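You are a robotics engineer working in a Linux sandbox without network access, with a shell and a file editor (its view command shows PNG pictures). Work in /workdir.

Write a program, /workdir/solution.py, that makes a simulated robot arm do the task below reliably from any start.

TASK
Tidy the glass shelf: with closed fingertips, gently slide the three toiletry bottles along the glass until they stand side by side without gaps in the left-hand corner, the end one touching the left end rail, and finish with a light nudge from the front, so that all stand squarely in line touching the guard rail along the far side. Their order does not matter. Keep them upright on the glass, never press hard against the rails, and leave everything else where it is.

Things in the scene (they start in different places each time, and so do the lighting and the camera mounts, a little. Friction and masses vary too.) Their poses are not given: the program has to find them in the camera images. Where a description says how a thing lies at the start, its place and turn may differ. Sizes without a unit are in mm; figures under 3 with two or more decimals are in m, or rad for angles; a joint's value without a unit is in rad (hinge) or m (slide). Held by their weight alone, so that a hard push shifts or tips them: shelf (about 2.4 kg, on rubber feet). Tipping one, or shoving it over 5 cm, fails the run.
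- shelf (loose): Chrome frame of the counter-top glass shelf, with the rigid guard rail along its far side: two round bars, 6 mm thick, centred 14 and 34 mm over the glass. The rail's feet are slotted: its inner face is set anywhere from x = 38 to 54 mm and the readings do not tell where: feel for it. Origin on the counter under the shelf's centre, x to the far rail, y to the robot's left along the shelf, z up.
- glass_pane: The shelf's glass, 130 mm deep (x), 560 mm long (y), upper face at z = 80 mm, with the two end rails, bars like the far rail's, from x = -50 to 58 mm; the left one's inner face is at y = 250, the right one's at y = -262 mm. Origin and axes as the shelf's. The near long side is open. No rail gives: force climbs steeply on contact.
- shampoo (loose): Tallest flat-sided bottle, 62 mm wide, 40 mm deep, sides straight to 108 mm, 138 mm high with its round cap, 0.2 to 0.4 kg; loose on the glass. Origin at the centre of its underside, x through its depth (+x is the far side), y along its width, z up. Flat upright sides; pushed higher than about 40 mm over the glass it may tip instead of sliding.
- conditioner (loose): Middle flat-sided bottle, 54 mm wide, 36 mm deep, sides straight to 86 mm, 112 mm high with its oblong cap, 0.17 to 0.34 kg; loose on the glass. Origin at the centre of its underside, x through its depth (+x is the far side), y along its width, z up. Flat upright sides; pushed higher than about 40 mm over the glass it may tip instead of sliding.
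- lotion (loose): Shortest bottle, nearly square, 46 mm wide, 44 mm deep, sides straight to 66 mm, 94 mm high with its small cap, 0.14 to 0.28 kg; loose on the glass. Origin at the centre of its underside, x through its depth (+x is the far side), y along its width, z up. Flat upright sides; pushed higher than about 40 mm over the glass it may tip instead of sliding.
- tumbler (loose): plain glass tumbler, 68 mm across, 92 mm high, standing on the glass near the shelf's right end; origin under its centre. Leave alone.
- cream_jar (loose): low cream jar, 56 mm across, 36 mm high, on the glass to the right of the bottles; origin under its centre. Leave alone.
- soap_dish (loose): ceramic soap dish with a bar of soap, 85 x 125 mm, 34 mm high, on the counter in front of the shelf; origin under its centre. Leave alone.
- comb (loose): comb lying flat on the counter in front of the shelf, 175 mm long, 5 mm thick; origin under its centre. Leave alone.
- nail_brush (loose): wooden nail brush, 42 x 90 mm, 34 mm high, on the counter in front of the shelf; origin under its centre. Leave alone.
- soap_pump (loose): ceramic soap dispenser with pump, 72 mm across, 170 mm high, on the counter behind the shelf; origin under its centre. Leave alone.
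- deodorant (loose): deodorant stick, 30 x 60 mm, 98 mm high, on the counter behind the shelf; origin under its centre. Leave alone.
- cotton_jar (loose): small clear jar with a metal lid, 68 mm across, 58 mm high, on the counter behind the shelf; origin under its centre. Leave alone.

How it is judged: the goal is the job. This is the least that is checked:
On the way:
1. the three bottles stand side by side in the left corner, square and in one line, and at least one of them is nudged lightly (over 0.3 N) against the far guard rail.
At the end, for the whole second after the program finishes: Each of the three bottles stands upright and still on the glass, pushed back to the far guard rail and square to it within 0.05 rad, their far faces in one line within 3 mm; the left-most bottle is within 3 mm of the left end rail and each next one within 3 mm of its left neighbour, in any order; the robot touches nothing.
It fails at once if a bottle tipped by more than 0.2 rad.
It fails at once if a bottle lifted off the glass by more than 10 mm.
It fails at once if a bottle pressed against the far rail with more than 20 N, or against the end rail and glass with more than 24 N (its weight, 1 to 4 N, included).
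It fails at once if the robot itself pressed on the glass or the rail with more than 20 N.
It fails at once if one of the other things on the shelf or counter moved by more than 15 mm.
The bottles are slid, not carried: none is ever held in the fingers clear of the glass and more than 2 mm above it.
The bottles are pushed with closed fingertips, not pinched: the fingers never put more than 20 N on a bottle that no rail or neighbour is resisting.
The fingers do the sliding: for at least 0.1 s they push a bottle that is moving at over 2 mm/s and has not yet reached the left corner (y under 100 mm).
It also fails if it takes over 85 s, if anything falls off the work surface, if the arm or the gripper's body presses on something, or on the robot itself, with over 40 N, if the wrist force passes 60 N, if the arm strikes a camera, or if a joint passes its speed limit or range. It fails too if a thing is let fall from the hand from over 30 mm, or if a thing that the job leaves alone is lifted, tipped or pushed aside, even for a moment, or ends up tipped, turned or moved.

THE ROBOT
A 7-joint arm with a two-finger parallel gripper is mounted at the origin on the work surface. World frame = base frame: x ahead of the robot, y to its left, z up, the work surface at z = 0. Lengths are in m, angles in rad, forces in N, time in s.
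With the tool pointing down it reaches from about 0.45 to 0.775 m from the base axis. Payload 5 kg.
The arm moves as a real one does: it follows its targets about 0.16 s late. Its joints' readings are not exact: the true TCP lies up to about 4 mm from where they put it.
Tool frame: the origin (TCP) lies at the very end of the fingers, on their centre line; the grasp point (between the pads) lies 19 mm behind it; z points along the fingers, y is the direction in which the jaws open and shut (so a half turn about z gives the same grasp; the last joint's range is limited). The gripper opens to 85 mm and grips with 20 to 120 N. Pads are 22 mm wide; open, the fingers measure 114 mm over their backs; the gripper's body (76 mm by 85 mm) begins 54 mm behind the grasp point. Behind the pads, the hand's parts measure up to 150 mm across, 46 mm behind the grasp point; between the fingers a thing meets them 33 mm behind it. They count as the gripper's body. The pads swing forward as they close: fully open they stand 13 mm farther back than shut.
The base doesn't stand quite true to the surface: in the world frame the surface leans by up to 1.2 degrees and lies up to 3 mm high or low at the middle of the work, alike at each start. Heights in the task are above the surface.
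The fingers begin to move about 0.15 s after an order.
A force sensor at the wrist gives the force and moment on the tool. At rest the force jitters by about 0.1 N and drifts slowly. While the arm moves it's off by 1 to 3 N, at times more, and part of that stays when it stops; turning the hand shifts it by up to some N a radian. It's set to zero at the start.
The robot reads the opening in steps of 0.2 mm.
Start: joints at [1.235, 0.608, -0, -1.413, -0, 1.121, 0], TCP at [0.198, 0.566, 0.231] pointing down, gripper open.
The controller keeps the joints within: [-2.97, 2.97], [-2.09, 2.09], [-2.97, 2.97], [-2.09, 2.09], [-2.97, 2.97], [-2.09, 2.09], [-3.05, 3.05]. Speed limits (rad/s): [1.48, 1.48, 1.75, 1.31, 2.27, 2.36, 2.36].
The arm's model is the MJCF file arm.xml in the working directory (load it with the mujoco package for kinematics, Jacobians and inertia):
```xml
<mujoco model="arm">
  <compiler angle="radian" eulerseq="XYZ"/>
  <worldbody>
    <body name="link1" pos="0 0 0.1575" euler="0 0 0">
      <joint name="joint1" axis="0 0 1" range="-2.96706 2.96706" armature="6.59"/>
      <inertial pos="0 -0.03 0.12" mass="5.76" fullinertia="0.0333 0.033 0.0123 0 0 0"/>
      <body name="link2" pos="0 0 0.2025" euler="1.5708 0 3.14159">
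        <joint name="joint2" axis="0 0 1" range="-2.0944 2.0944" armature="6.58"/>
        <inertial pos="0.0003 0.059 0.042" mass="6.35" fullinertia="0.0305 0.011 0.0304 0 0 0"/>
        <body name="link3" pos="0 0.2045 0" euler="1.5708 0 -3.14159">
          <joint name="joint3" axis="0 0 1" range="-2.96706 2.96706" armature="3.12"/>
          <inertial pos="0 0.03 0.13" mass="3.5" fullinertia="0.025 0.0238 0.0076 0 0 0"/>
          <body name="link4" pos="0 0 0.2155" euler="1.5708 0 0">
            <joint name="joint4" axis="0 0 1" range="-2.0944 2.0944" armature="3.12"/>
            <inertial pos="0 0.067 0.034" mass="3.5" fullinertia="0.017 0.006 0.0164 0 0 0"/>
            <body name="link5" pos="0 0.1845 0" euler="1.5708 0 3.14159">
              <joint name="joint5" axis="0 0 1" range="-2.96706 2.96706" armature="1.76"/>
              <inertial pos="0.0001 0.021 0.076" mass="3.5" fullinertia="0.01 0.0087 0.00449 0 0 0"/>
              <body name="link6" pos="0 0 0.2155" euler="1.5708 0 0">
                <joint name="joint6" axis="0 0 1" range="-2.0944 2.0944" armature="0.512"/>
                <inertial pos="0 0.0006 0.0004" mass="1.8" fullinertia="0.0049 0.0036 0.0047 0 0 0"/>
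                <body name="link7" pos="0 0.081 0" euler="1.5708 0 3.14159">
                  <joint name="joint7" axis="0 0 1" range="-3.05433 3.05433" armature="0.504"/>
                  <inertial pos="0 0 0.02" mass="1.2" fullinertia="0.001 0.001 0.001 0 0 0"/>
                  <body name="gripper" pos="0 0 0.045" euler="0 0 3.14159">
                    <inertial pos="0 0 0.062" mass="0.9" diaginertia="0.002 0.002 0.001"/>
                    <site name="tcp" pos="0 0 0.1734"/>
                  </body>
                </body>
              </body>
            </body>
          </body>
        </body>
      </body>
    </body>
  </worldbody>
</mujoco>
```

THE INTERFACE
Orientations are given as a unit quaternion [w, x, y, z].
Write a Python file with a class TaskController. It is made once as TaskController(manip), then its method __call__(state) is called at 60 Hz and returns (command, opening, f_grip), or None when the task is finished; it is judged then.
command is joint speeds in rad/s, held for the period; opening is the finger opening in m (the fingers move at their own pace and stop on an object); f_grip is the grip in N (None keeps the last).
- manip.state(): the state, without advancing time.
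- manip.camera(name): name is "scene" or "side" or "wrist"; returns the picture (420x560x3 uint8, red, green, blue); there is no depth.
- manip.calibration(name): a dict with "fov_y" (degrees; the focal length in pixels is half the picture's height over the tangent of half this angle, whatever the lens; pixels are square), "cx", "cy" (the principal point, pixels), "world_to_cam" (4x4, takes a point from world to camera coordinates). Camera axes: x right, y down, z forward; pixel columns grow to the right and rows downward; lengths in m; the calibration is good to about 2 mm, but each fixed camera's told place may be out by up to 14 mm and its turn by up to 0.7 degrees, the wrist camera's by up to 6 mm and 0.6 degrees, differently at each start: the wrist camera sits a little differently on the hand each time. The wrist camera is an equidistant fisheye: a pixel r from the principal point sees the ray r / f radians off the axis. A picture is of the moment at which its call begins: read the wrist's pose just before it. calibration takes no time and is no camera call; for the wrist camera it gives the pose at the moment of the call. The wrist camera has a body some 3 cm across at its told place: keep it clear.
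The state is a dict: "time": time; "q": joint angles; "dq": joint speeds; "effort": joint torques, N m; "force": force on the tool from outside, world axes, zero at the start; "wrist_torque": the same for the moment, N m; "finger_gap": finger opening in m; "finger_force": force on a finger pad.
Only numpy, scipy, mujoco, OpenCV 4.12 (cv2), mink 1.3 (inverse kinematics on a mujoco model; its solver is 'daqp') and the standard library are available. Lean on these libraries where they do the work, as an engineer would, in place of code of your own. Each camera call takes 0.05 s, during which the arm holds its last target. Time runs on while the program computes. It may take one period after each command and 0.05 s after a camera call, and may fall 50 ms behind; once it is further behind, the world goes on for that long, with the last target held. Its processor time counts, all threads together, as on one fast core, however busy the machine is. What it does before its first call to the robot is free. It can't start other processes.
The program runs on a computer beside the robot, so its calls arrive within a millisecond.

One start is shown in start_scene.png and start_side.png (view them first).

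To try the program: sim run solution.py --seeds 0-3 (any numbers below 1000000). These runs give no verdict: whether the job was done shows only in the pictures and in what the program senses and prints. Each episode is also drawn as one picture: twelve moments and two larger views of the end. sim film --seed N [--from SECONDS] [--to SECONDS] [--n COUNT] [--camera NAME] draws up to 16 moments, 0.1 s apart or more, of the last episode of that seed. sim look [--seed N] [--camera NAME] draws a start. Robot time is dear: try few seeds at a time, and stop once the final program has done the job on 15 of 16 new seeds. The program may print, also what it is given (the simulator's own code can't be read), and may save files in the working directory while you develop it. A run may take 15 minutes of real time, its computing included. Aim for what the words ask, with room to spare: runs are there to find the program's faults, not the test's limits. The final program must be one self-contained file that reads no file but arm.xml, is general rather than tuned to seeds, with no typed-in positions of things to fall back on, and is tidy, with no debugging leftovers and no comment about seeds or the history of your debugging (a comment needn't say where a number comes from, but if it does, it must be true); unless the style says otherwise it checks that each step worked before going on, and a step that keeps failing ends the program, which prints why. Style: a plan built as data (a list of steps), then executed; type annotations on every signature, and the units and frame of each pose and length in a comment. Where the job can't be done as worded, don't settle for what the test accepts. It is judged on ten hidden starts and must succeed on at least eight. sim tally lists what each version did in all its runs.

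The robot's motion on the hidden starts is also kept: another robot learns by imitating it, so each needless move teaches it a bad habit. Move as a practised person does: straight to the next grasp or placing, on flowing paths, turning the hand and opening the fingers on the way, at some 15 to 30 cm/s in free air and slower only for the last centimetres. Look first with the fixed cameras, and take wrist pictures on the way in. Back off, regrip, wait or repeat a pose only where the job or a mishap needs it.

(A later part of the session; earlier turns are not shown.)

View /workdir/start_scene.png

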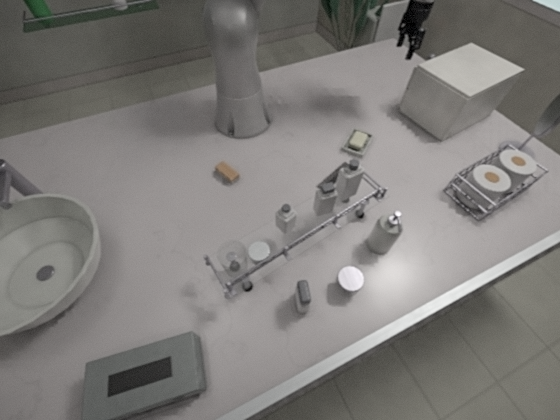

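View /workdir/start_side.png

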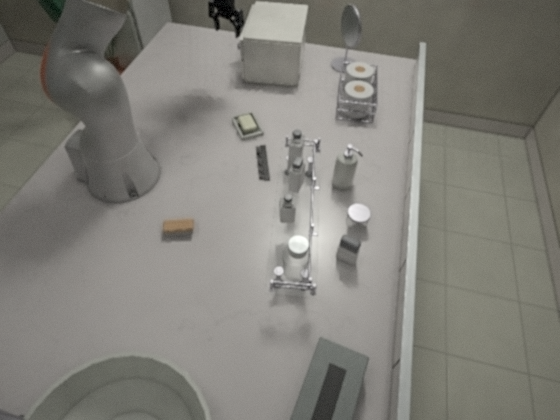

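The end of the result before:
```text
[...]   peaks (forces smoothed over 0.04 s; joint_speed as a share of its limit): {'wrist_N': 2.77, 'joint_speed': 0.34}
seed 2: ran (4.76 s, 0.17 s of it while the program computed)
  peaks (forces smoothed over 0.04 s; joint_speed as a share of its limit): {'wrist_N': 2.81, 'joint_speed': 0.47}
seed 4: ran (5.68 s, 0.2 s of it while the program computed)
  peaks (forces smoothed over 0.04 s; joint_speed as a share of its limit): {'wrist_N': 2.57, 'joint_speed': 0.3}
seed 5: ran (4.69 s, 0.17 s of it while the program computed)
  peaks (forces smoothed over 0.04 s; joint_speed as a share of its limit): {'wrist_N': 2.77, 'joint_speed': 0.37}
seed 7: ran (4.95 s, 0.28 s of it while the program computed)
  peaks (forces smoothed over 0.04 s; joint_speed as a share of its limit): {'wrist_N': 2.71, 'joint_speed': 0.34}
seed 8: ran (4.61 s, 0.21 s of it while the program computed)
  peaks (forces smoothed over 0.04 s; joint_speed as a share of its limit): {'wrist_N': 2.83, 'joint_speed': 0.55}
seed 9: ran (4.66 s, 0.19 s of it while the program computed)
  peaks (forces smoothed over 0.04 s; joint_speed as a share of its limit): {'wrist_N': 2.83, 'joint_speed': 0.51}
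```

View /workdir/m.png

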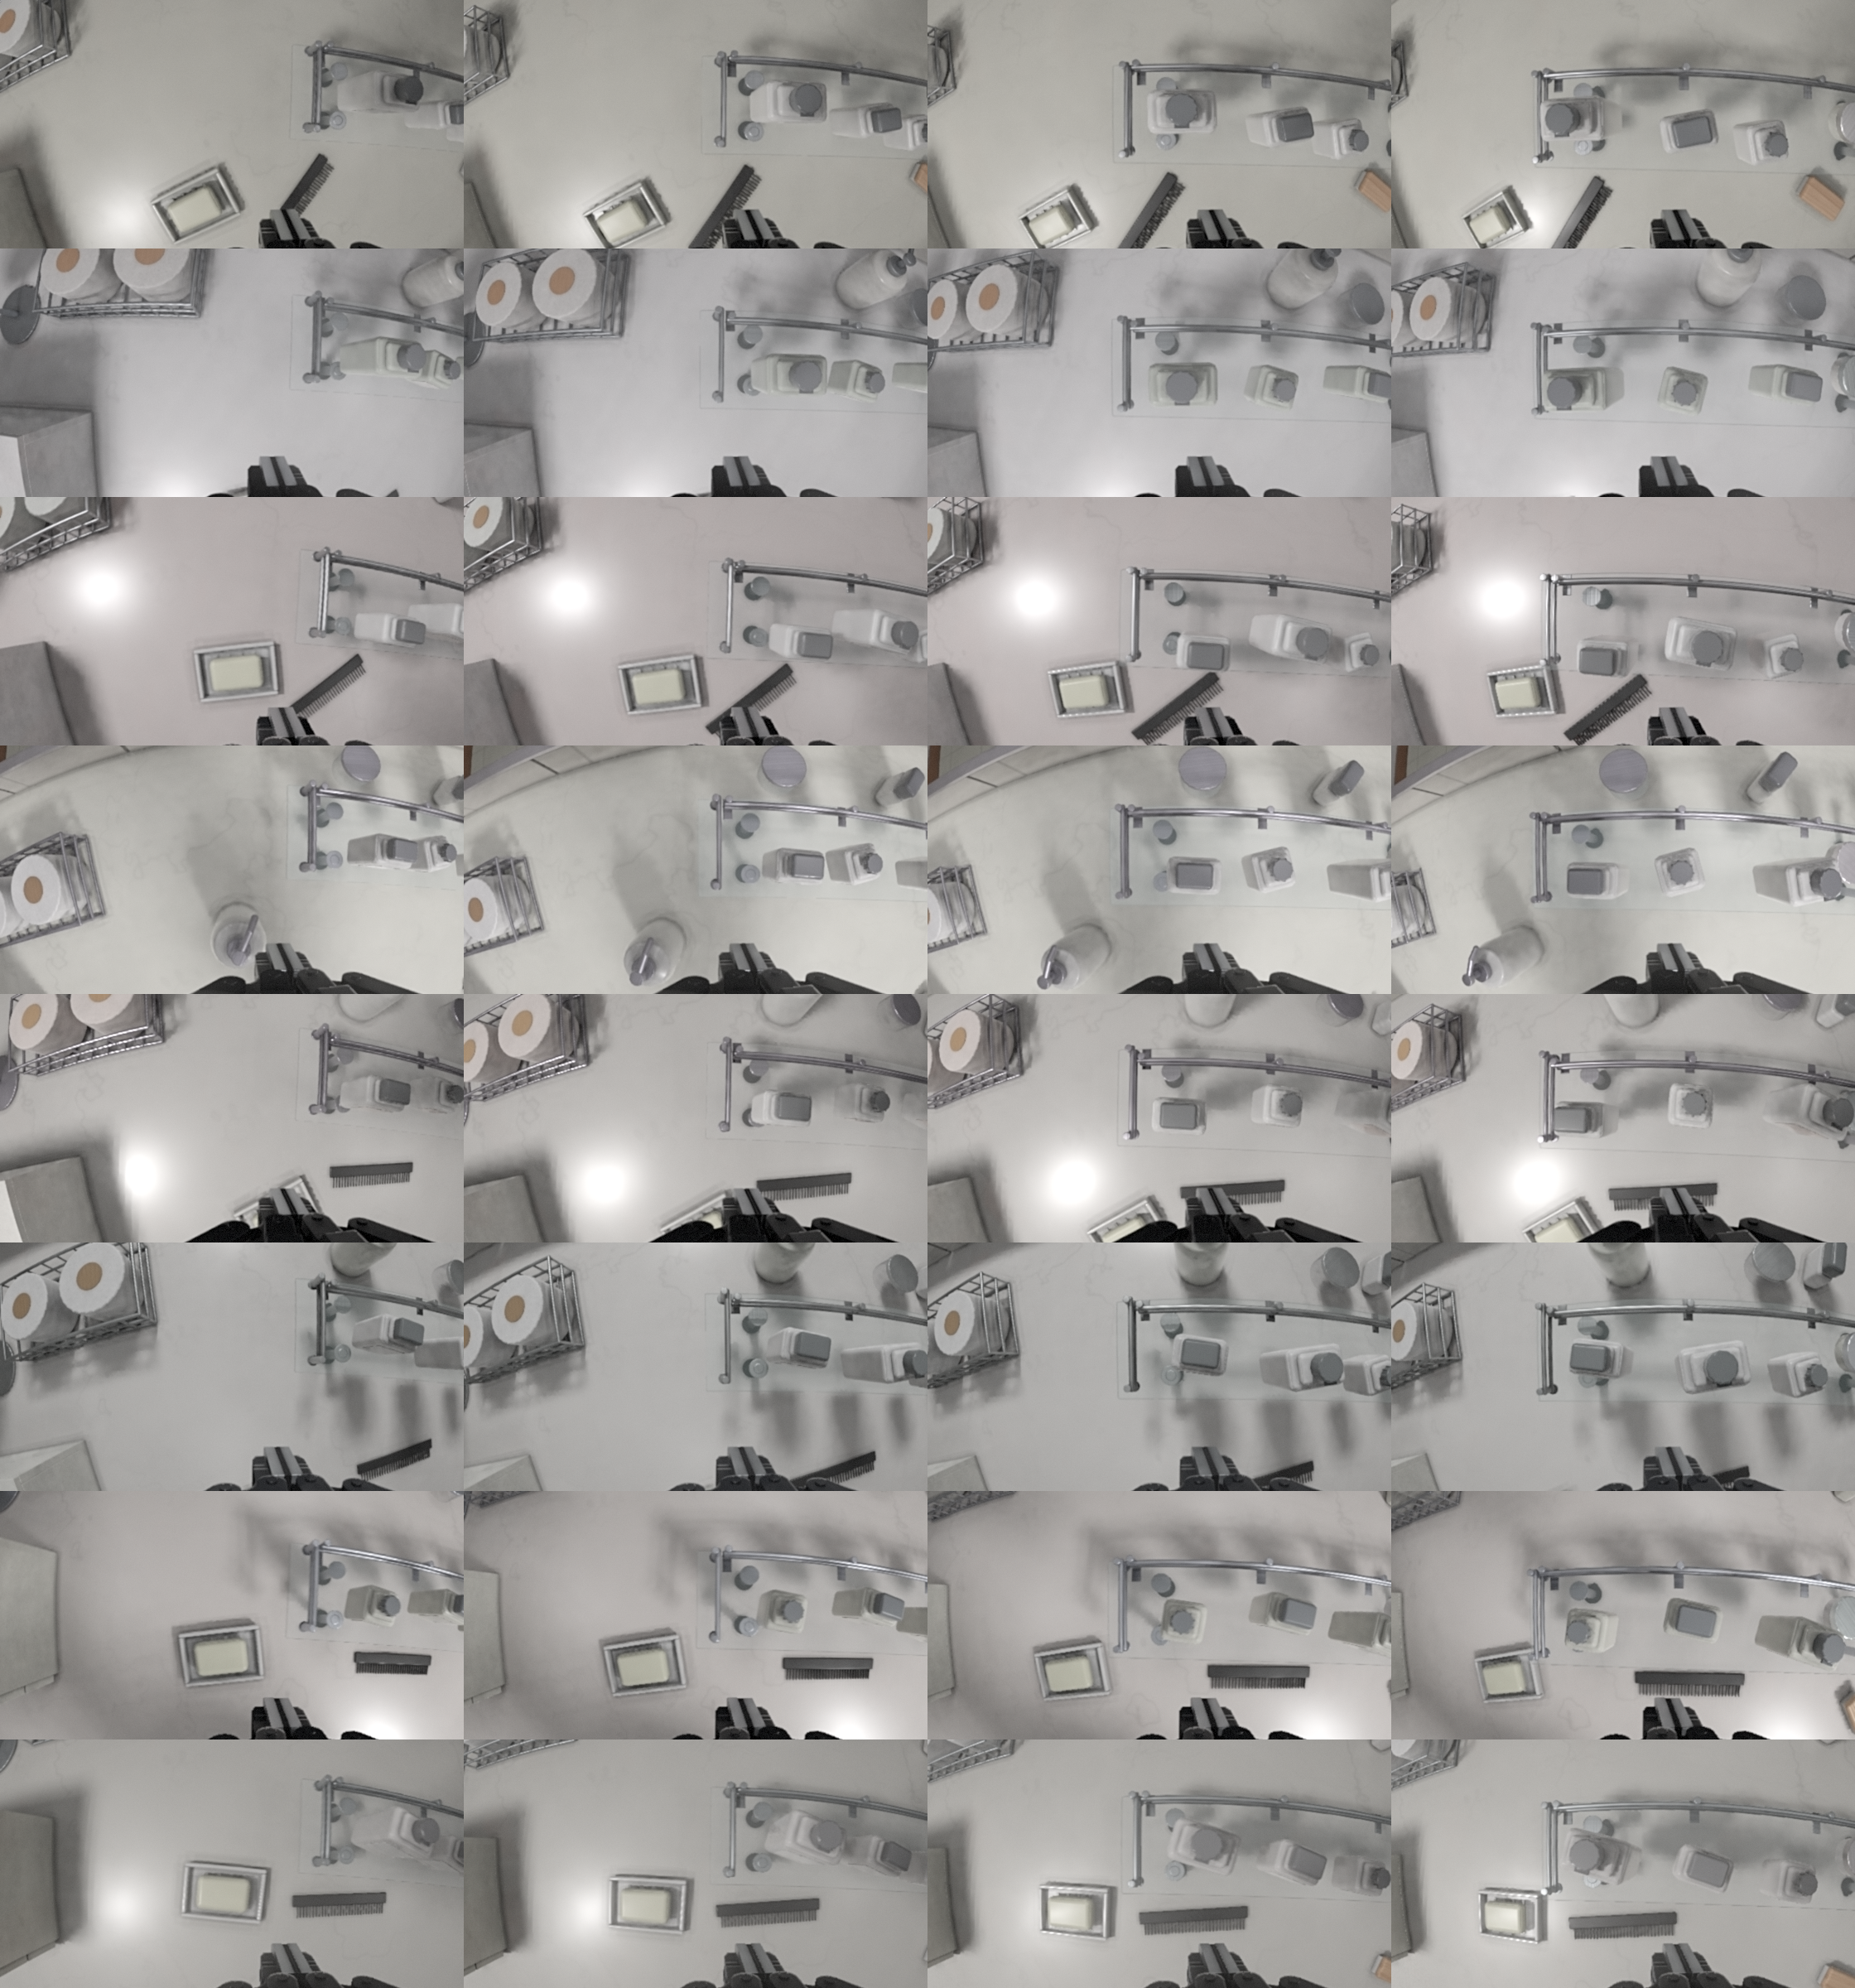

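```bash
cd /workdir; cat > dev/vision.py <<'E'
from __future__ import annotations

import itertools
from collections.abc import Callable, Generator, Iterator, Sequence
from dataclasses import dataclass, replace
from typing import Any

import cv2
import mink
import mujoco
import numpy as np
from scipy.ndimage import gaussian_filter1d
from scipy.spatial.transform import Rotation

cv2.setNumThreads(1)
Array = np.ndarray


class StepFailed(Exception):
    """A step did not work; the message says why."""


# ---------------------------------------------------------------- the things

@dataclass(frozen=True)
class Kind:
    """A bottle's sizes, m, in its own frame (origin under its centre, x through its depth)."""
    name: str
    depth: float
    width: float
    straight: float                 # height of the straight sides
    height: float                   # height with the cap
    cap: tuple[float, ...]          # radius of a round cap, or half depth and half width
    cap_height: float


KINDS = (Kind("shampoo", 0.040, 0.062, 0.108, 0.138, (0.015,), 0.018),
         Kind("conditioner", 0.036, 0.054, 0.086, 0.112, (0.013, 0.018), 0.018),
         Kind("lotion", 0.044, 0.046, 0.066, 0.094, (0.012,), 0.013))
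GLASS_HEIGHT = 0.080                # m over the counter
BAR_RADIUS = 0.003                  # m
BAR_HEIGHTS = (0.014, 0.034)        # m over the glass
SHELF_CORNER = np.array([0.046, 0.250, GLASS_HEIGHT])   # m, shelf frame, far rail at mid setting
RAIL_SPAN = 0.512                   # m between the end rails


def pose(position: Sequence[float] | Array, rotation: Array) -> Array:
    """4x4 pose from a position (m) and a rotation matrix, both in the parent frame."""
    out = np.eye(4)
    out[:3, :3], out[:3, 3] = rotation, position
    return out


def turn(x: float = 0.0, y: float = 0.0, z: float = 0.0) -> Array:
    """Rotation matrix of a rotation vector, rad."""
    return cv2.Rodrigues(np.array([x, y, z], float))[0]


def apply(frame: Array, points: Array) -> Array:
    """Points (..., 3), m, taken from a frame into that frame's parent."""
    return points @ frame[:3, :3].T + frame[:3, 3]


def unit(vectors: Array) -> Array:
    """The vectors along the last axis, scaled to length one."""
    return vectors / (np.linalg.norm(vectors, axis=-1, keepdims=True) + 1e-12)


def lattice(*axes: Sequence[float] | Array) -> Array:
    """Every combination of the given values, one to a row."""
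    return np.stack(np.meshgrid(*axes, indexing="ij"), -1).reshape(-1, len(axes))


# ---------------------------------------------------------------- seeing

class Picture:
    """One camera picture with its told calibration."""

    def __init__(self, rgb: Array, calibration: dict[str, Any], tool: Array | None = None) -> None:
        """tool: TCP pose (world frame, m) for a wrist picture, None for a fixed camera's."""
        self.tone = np.log(cv2.cvtColor(rgb, cv2.COLOR_RGB2GRAY).astype(np.float32) + 10.0)
        self.world_to_cam = np.array(calibration["world_to_cam"])
        self.focal = rgb.shape[0] / 2 / np.tan(np.radians(calibration["fov_y"]) / 2)   # pixels
        self.centre = np.array([calibration["cx"], calibration["cy"]])                # pixels
        self.tool = tool

    def project(self, points: Array) -> Array:
        """Pixels of points given in the camera frame, m."""
        if self.tool is None:
            scale = 1.0 / points[..., 2]
        else:
            radius = np.hypot(points[..., 0], points[..., 1]) + 1e-12
            scale = np.arctan2(radius, points[..., 2]) / radius
        return points[..., :2] * (self.focal * scale)[..., None] + self.centre

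    def sample(self, pixels: Array) -> Array:
        """Log brightness at a 2-D array of pixels."""
        return cv2.remap(self.tone, pixels.astype(np.float32), None, cv2.INTER_LINEAR,
                         borderMode=cv2.BORDER_REPLICATE)

    def covers(self, pixels: Array) -> Array:
        """Which pixels lie inside the picture."""
        return np.all((pixels > 4) & (pixels < np.array(self.tone.shape[::-1]) - 5), axis=-1)


def find_shelf(pictures: Sequence[Picture]) -> Array:
    """Rough pose of the corner frame (world frame, m) from the U of rails in the fixed cameras."""
    cell, size = 0.003, np.array([200, 340])            # m; cells of the plan view in x and y
    middle = np.array([0.58, 0.0, GLASS_HEIGHT])        # m, world frame: middle of the arm's reach
    cells = np.float32([[0, 0], [size[0], 0], size, [0, size[1]]])
    outline = np.c_[(cells - size / 2) * cell, np.full(4, np.mean(BAR_HEIGHTS))]
    length, width = round(RAIL_SPAN / cell), round(0.1 / cell)
    best_score, best = -np.inf, np.eye(4)
    for yaw in np.arange(-0.5, 0.51, 0.02):
        plan, score = pose(middle, turn(z=yaw)), 0.0
        for picture in pictures:
            warp = cv2.getPerspectiveTransform(
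                np.float32(picture.project(apply(picture.world_to_cam @ plan, outline))), cells)
            top = cv2.warpPerspective(picture.tone, warp, tuple(size), borderMode=cv2.BORDER_REPLICATE)
            along = cv2.blur(np.abs(cv2.Sobel(cv2.blur(top, (1, 5)), -1, 2, 0)), (5, 3))
            across = cv2.blur(np.abs(cv2.Sobel(cv2.blur(top, (5, 1)), -1, 0, 2)), (3, 5))
            grain = (along - across) / (along + across + 0.15)
            far, end = cv2.blur(grain, (1, length)), cv2.blur(-grain, (width, 1))
            match = (2 * np.roll(far, (length // 2, -1), (0, 1))
                     + np.roll(end, (-1, width // 2), (0, 1))
                     + np.roll(end, (length + 1, width // 2), (0, 1)))
            # The dilation allows for the error in each camera's told place.
            score = score + cv2.dilate(match, np.ones((5, 5))) + 0.3 * match
        score[:length + 5] = score[:, :width] = -np.inf
        _, peak, _, where = cv2.minMaxLoc(score)
        if peak > best_score:
            best_score, best = peak, plan @ pose([*((where - size / 2) * cell), 0.0], np.eye(3))
    if best_score < 2.0:
        raise StepFailed("the fixed cameras do not show the shelf's rails")
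    return best


@dataclass(frozen=True)
class Solid:
    """A convex part: the hull of some vertices (m, its body's frame) grown by a radius (m)."""
    body: int
    vertices: Array
    radius: float
    dark: bool                      # usually darker than what lies behind it
    shortest: float = 0.0           # m; shorter sides of the outline are not real edges


@dataclass(frozen=True)
class Edges:
    """Points on the model's outlines in one picture; one row to a point."""
    body: Array
    point: Array                    # m, in the body's frame
    pixel: Array
    normal: Array                   # outward, in the picture
    dark: Array


SHELF, HAND = 3, 4                  # body numbers; 0 to 2 are the bottles, in the order of KINDS


def cap_outline(kind: Kind, inset: float = 0.0) -> Array:
    """The cap's corners in plan, counter-clockwise, m, bottle frame."""
    if len(kind.cap) == 1:
        angle = np.linspace(0, 2 * np.pi, 16, endpoint=False)
        return (kind.cap[0] - inset) * np.c_[np.cos(angle), np.sin(angle)]
    return (np.array(kind.cap) - inset) * np.array([[1, 1], [-1, 1], [-1, -1], [1, -1]])


def model_solids() -> list[Solid]:
    """The two rails (corner frame) and each bottle's body and cap (bottle frame)."""
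    solids = [Solid(SHELF, lattice([BAR_RADIUS], [-0.025, -0.40], BAR_HEIGHTS), BAR_RADIUS, True, 0.05),
              Solid(SHELF, lattice([-0.08, -0.015], [BAR_RADIUS], BAR_HEIGHTS), BAR_RADIUS, True, 0.05)]
    for body, kind in enumerate(KINDS):
        bevel = BEVEL
        x, y = kind.depth / 2 - bevel, kind.width / 2 - bevel
        solids.append(Solid(body, lattice([-x, x], [-y, y], [bevel, kind.straight - bevel]), bevel, False))
        bevel = 0.0 if len(kind.cap) == 1 else CAPBEV
        rim = cap_outline(kind, bevel)
        heights = (kind.height - kind.cap_height + bevel, kind.height - bevel)
        solids.append(Solid(body, np.vstack([np.c_[rim, np.full(len(rim), z)] for z in heights]), bevel, True))
    return solids

BEVEL=0.004;CAPBEV=0.003
# Edges of the closed fingers, tool frame, m: two ends and the direction from dark to light.
FINGER_EDGES = np.array([edge for side in (-1, 1) for edge in (
    [[0.011, side * 0.0013, -0.002], [0.011, side * 0.0013, -0.028], [0, side, 0]],      # seam
    [[0.011, side * 0.0070, -0.008], [0.011, side * 0.0070, -0.028], [0, -side, 0]],     # pad's back
    [[0.007, side * 0.0130, -0.010], [0.007, side * 0.0130, -0.022], [0, side, 0]],      # finger's back
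    [[0.007, side * 0.0085, -0.006], [0.007, side * 0.0110, -0.006], [0, 0, 1]])])       # finger's end


class Survey:
    """Fits the shelf, the bottles and the wrist camera's mount to edges in wrist pictures.

    The unknowns are x, y (m) and yaw (rad) of each bottle in the corner frame, then a shift (m)
    and turn (rad) of the corner frame from its rough pose, then the same for the camera.
    """
    SPREAD = np.array([0.05, 0.05, 0.3] * 3 + [0.02, 0.02, 0.006, 0.012, 0.012, 0.03]
                      + [0.004] * 3 + [0.006] * 3)

    def __init__(self, rough_corner: Array) -> None:
        """rough_corner: pose of the corner frame, world frame, m."""
        self.rough_corner = rough_corner
        self.solids = model_solids()
        self.pictures: list[Picture] = []
        self.unknowns = np.zeros(len(self.SPREAD))

    @property
    def bottles(self) -> Array:
        """A row of x, y (m), yaw (rad) for each of KINDS, corner frame."""
        return self.unknowns[:9].reshape(3, 3)

    def corner(self, unknowns: Array | None = None) -> Array:
        """Pose of the corner frame, world frame, m."""
        values = self.unknowns if unknowns is None else unknowns
        return self.rough_corner @ pose(values[9:12], turn(*values[12:15]))

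    def frames(self, unknowns: Array) -> Array:
        """Pose of each body in each picture's camera frame, m."""
        corner = self.corner(unknowns)
        world = [corner @ pose([x, y, 0.0], turn(z=yaw)) for x, y, yaw in unknowns[:9].reshape(3, 3)]
        mount = pose(unknowns[15:18], turn(*unknowns[18:21]))
        return np.array([mount @ picture.world_to_cam @ np.array([*world, corner, picture.tool])
                         for picture in self.pictures])

    def outline(self, picture: Picture, frames: Array, bodies: Sequence[int]) -> Edges:
        """The visible outlines of the given bodies; frames: body poses in the camera frame, m."""
        rows, shades = [], []
        for solid in self.solids:
            if solid.body not in bodies:
                continue
            vertices = apply(frames[solid.body], solid.vertices)
            if vertices[:, 2].min() < 0.01:
                continue
            flat = np.float32(vertices[:, :2] / vertices[:, 2:])
            ring = cv2.convexHull(flat, returnPoints=False).ravel()
            start, side = vertices[ring], vertices[np.roll(ring, -1)] - vertices[ring]
            length = np.linalg.norm(side, axis=1)
            count = np.ceil(length / 0.007).astype(int) * (length > solid.shortest)
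            index = np.repeat(np.arange(len(ring)), count)
            share = np.concatenate([(np.arange(n) + 0.5) / max(n, 1) for n in count])
            core = start[index] + side[index] * share[:, None]
            outward = unit(np.cross(side[index], core))
            rows.append((solid, core + solid.radius * outward, outward))
            if solid.body != SHELF:
                shades.append((solid, flat[ring]))
        nearness = -np.linalg.norm(np.linalg.inv(frames)[:, :2, 3], axis=1)
        nearness[SHELF] = -np.inf
        for n, (solid, points, outward) in enumerate(rows):
            flat, seen = points[:, :2] / points[:, 2:], np.ones(len(points), bool)
            for other, ring in shades:
                own_cap = other.body == solid.body and other.dark and not solid.dark
                if own_cap or nearness[other.body] > nearness[solid.body]:
                    side = unit(np.roll(ring, -1, axis=0) - ring)
                    gap = flat[:, None] - ring
                    seen &= (gap[..., 0] * side[:, 1] - gap[..., 1] * side[:, 0]).max(axis=1) > 0.025
            rows[n] = (solid, points[seen], outward[seen])
        if HAND in bodies:
            share = np.linspace(0, 1, 5)[:, None, None]
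            points = (FINGER_EDGES[:, 0] * (1 - share) + FINGER_EDGES[:, 1] * share).reshape(-1, 3)
            points = apply(frames[HAND], points)
            along, light = (np.tile(v, (5, 1)) @ frames[HAND, :3, :3].T
                            for v in (FINGER_EDGES[:, 1] - FINGER_EDGES[:, 0], FINGER_EDGES[:, 2]))
            outward = unit(np.cross(along, points))
            outward *= np.sign(np.sum(outward * light, axis=1))[:, None]
            rows.append((Solid(HAND, points, 0.0, True), points, outward))
        body = np.concatenate([np.full(len(p), solid.body) for solid, p, _ in rows])
        dark = np.concatenate([np.full(len(p), solid.dark) for solid, p, _ in rows])
        points, outward = np.vstack([row[1] for row in rows]), np.vstack([row[2] for row in rows])
        pixel = picture.project(points)
        normal = unit(picture.project(points + 1e-4 * outward) - pixel)
        hand_row = picture.project(apply(frames[HAND], np.array([0.014, 0.0, 0.0])))[1]
        keep = picture.covers(pixel) & ((pixel[:, 1] < hand_row) | (body == HAND))
        local = np.einsum("nji,nj->ni", frames[body, :3, :3], points - frames[body, :3, 3])
        return Edges(body[keep], local[keep], pixel[keep], normal[keep], dark[keep])

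    def measure(self, bodies: Sequence[int], reach: int) -> tuple[Array, Array, Array]:
        """Edge strength at -reach..reach pixels along each outline point's normal, the point's
        motion along that normal for each unknown (pixels per m or rad), and the point's body."""
        step = 1e-5
        frames = np.array([self.frames(self.unknowns + change)
                           for change in np.vstack([np.zeros(21), step * np.eye(21)])])
        strengths, slopes, owners = [], [], []
        for n, picture in enumerate(self.pictures):
            edges = self.outline(picture, frames[0, n], bodies)
            if not len(edges.body):
                continue
            moved = np.empty((len(frames), len(edges.body), 3))
            for body in bodies:
                own, frame = edges.body == body, frames[:, n, body]
                moved[:, own] = edges.point[own] @ frame[:, :3, :3].transpose(0, 2, 1) + frame[:, None, :3, 3]
            pixels = picture.project(moved)
            slopes.append(np.einsum("kni,ni->nk", pixels[1:] - pixels[0], edges.normal) / step)
            line = edges.pixel[:, None] + np.arange(-reach - 1, reach + 2)[:, None] * edges.normal[:, None]
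            tangent = edges.normal[:, None, ::-1] * [1, -1]
            tone = sum(picture.sample(line + k * tangent) for k in (-1.5, 0.0, 1.5)) / 3
            rise = tone[:, 2:] - tone[:, :-2]
            strengths.append(np.maximum(rise, -rise * np.where(edges.dark, 0.3, 1.0)[:, None]))
            owners.append(edges.body)
        if not strengths:
            raise StepFailed("the wrist pictures do not show the shelf")
        return np.vstack(strengths), np.vstack(slopes), np.concatenate(owners)

    def vote(self, body: int, reach: int, trials: Sequence[dict[int, Array]]) -> None:
        """Try grids of changes (m or rad) to a few unknowns at a time and keep the best of each."""
        strength, slope, _ = self.measure([body], reach)
        strength = gaussian_filter1d(np.tanh(strength / 0.2), 1.0, axis=1)
        change = np.zeros(len(self.unknowns))
        for trial in trials:
            which, grid = list(trial), lattice(*trial.values())
            shift = slope @ change + grid @ slope[:, which].T
            column = np.clip(np.rint(shift).astype(int) + reach, 0, 2 * reach)
            change[which] += grid[strength[np.arange(len(slope)), column].sum(axis=1).argmax()]
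        self.unknowns += change

    def refine(self, bodies: Sequence[int], reaches: Sequence[int]) -> Array:
        """Robust least squares on the nearest edges; gives each body's share of matched points."""
        for reach in reaches:
            strength, slope, owner = self.measure(bodies, reach)
            offsets, row = np.arange(-reach, reach + 1), np.arange(len(slope))
            peak = (strength * np.exp(-0.5 * (offsets / (0.7 * reach)) ** 2))[:, 1:-1].argmax(axis=1) + 1
            before, top, after = (strength[row, peak + k] for k in (-1, 0, 1))
            error = offsets[peak] + np.clip(
                0.5 * (after - before) / np.maximum(2 * top - before - after, 1e-6), -1, 1)
            trust = top ** 2 / (top ** 2 + 0.06 ** 2)
            stiffness = (2.0 / self.SPREAD) ** 2
            pull = np.r_[np.zeros(9), -self.unknowns[9:]]
            change = np.zeros(len(self.unknowns))
            for _ in range(4):
                weighted = slope.T * (trust / (1 + ((error - slope @ change) / (0.3 * reach)) ** 2))
                change = np.linalg.solve(weighted @ slope + np.diag(stiffness),
                                         weighted @ error + stiffness * pull)
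            self.unknowns += change
        matched = (np.abs(error - slope @ change) < 1.5) & (top > 0.04)
        return np.array([matched[owner == body].sum() / max(np.sum(owner == body), 20) for body in bodies])

    def spot_caps(self) -> None:
        """Place the bottles where the outlines of their caps agree in all the pictures."""
        cell = 0.0015                                                   # m
        xs, ys = np.arange(-0.135, 0.015, cell), np.arange(-0.39, 0.01, cell)   # m, corner frame
        plan = lattice(xs, ys, [0.0]).reshape(len(xs), len(ys), 3)
        frames, candidates = self.frames(self.unknowns)[:, SHELF], []
        for kind in KINDS:
            votes = np.zeros((8, len(xs), len(ys)), np.float32)         # by edge direction
            angle = np.arange(8)[:, None, None] * np.float32(np.pi / 8)
            cos, sin = np.cos(angle, dtype=np.float32), np.sin(angle, dtype=np.float32)
            for picture, frame in zip(self.pictures, frames):
                pixels = picture.project(apply(frame, plan + [0, 0, kind.height]))
                top = picture.sample(pixels)
                dx, dy = (cv2.Sobel(top, -1, *order) * picture.covers(pixels) for order in ((0, 1), (1, 0)))
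                votes += (np.abs(dx * cos + dy * sin) - np.abs(dy * cos - dx * sin)) / (np.hypot(dx, dy) + 0.4)
            rim = cap_outline(kind)
            side = np.roll(rim, -1, axis=0) - rim
            share = np.linspace(0, 1, 32 // len(rim) + 2)[1:-1, None, None]
            points = (rim + share * side).reshape(-1, 2)
            facing = np.tile(np.arctan2(-side[:, 0], side[:, 1]), len(share))
            found = []
            for yaw in ([0.0] if len(kind.cap) == 1 else np.arange(-0.4, 0.41, 0.1)):
                shifts = np.rint(points @ turn(z=yaw)[:2, :2].T / cell).astype(int)
                layers = np.rint((facing + yaw) / (np.pi / 8)).astype(int) % 8
                score = sum(votes[k, 16 + i:len(xs) - 16 + i, 16 + j:len(ys) - 16 + j]
                            for k, (i, j) in zip(layers, shifts)) / len(points)
                for i, j in np.argwhere((score == cv2.dilate(score, np.ones((15, 15)))) & (score > 0.1)):
                    found.append((score[i, j], xs[i + 16], ys[j + 16], yaw))
            candidates.append(sorted(found, reverse=True)[:12])
        apart = [trio for trio in itertools.product(*candidates)
                 if np.diff(sorted(spot[2] for spot in trio)).min() > 0.04]
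        if not apart:
            raise StepFailed("the wrist pictures do not show three bottle caps")
        self.dbg=sorted(apart,key=lambda trio: -sum(spot[0] for spot in trio))
        self.bottles[:] = np.array(max(apart, key=lambda trio: sum(spot[0] for spot in trio)))[:, 1:]

    def solve(self) -> Array:
        """Find everything in the pictures taken so far."""
        def span(half: float, step: float) -> Array:
            return np.arange(-half, half + step / 2, step)

        self.unknowns[:] = 0.0
        self.vote(HAND, 24, [{15: span(0.008, 0.0004), 16: span(0.008, 0.0004)}])
        self.vote(SHELF, 50, [{9: span(0.03, 0.001), 14: span(0.04, 0.005)},
                              {10: span(0.03, 0.001), 11: span(0.012, 0.002)}])
        self.refine([SHELF, HAND], [4, 3])
        self.spot_caps()
        for body in range(3):
            self.vote(body, 16, [{3 * body + 2: span(0.4, 0.025)}])
        return self.refine(range(5), [5, 4, 3, 3])
E
cat > dev/vt.py <<'E'
import sys,pickle,time,glob;sys.path.insert(0,'dev')
from vision import *
import vision
np.set_printoptions(precision=3,suppress=True,linewidth=200)
def load(f):
    P,L,b=pickle.load(open(f,'rb'))
    c=find_shelf([Picture(p[2],p[1]) for p in P[:2]]);S=Survey(c)
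    W=[p for p in P if p[0]=='wrist'][:4]
    S.pictures=[Picture(p[2],p[1],pose(*p[3])) for p in W];return S,W
def draw(S,W,k=2,idx=None):
    F=S.frames(S.unknowns);o=[]
    for n in idx or range(len(W)):
        im=cv2.resize(W[n][2][:310,:,::-1],None,fx=k,fy=k,interpolation=cv2.INTER_CUBIC);e=S.outline(S.pictures[n],F[n],range(5))
        for p,b in zip(e.pixel,e.body): cv2.circle(im,tuple(np.rint(((p+.5)*k-.5)).astype(int)),1,[(0,0,255),(0,200,0),(255,0,0),(0,200,255),(255,0,255)][b],-1)
        o.append(im[30*k:,60*k:])
    return np.hstack(o)
if __name__=='__main__':
    R=[]
    for f in ['data/a0.pkl']+sorted(glob.glob('data/b*')):
        S,W=load(f);t=time.time();m=S.solve();print(f,round(time.time()-t,2),m,S.unknowns[:9],S.unknowns[9:]*1000,np.array(S.dbg[0])[:,0],S.corner()[:3,3],S.corner()[:2,2]);R.append(draw(S,W,2,[1,3]))
    cv2.imwrite('m.png',np.vstack(R[:4]));cv2.imwrite('m2.png',np.vstack(R[4:]))
E
OMP_NUM_THREADS=1 python dev/vt.py
```

View /workdir/m.png

```text
data/a0.pkl 0.35 [0.703 0.677 0.732 0.892 0.85 ] [-0.077 -0.198  0.161 -0.071 -0.293  0.188 -0.078 -0.08   0.044] [ -3.051  -4.956   4.839  -4.251 -24.518   0.645   0.628   1.032   2.257  -4.043   2.417  -3.211] [1.035 1.338 1.263] [0.61  0.087 0.085] [-0.024  0.005]
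data/b0.pkl 0.3 [0.581 0.674 0.754 0.981 0.938] [-0.055 -0.062  0.062 -0.064 -0.171  0.183 -0.074 -0.258  0.172] [11.824 -0.597  0.294 -0.987 -5.278 -6.337  1.455  3.738 -1.636 -1.754  1.026 -2.124] [1.182 1.21  0.871] [0.552 0.089 0.08 ] [-0.005  0.002]
data/b1.pkl 0.26 [0.271 0.277 0.726 0.943 0.925] [-0.058 -0.101  0.104 -0.028 -0.061 -0.288 -0.065 -0.166 -0.219] [-5.116 -3.935  1.888  3.818 -0.001 11.646 -4.649  2.976 -1.638 -0.058  0.304 -6.25 ] [0.477 1.251 1.133] [0.669 0.321 0.082] [ 0.001 -0.004]
data/b2.pkl 0.27 [0.623 0.599 0.439 0.945 0.9  ] [-0.063 -0.171 -0.122 -0.082 -0.078 -0.038 -0.074 -0.271 -0.328] [  0.337  -9.674  -1.516  10.114  -9.13  -22.556   0.292   4.668   0.364   0.396   1.091   0.782] [0.907 1.682 0.708] [0.526 0.154 0.078] [-0.01  -0.009]
data/b3.pkl 0.27 [0.145 0.547 0.653 0.873 0.938] [-0.07  -0.238 -0.031 -0.072 -0.081  0.052 -0.064 -0.166  0.223] [ 8.743 -2.306  2.427  0.982 -6.341 -4.406 -1.155 -1.434  2.086  3.497  3.06  -8.33 ] [0.398 1.473 1.455] [0.774 0.134 0.082] [-0.006 -0.   ]
data/b4.pkl 0.27 [0.069 0.526 0.78  0.957 0.912] [-0.108 -0.106 -0.427 -0.065 -0.056  0.035 -0.048 -0.168 -0.022] [  8.302  -8.14    0.73   -0.785   3.421 -15.654   1.096  -3.967   0.078   0.242   1.6     3.206] [0.333 1.67  1.221] [0.612 0.248 0.081] [0.003 0.001]
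data/b5.pkl 0.28 [0.764 0.513 0.251 0.855 0.869] [-0.063 -0.187  0.164 -0.055 -0.074 -0.071 -0.076 -0.021 -0.523] [ 11.675  -9.797   2.533  -0.541 -16.301   8.889  -2.548   1.604  -2.791   3.692   2.119  -6.062] [0.853 1.41  0.641] [0.652 0.242 0.083] [-0.016  0.002]
data/b6.pkl 0.4 [0.136 0.481 0.667 0.81  0.881] [-0.055 -0.133  0.48  -0.054 -0.179 -0.102 -0.066 -0.072 -0.103] [-0.297  5.088  1.105 -2.918 -9.53  -3.656 -2.623  2.347 -2.122  1.557  1.5    3.45 ] [0.361 0.971 1.256] [0.477 0.209 0.081] [-0.01   0.002]
data/b7.pkl 0.4 [0.44  0.566 0.587 0.945 0.894] [-0.06  -0.074 -0.302 -0.069 -0.174 -0.223 -0.079 -0.278 -0.13 ] [ 11.879 -10.775   1.78    6.806  -3.895  -8.281   1.798   0.853  -2.182   0.489   0.615  -3.415] [0.896 1.16  0.619] [0.527 0.195 0.082] [-0.003 -0.007]
```

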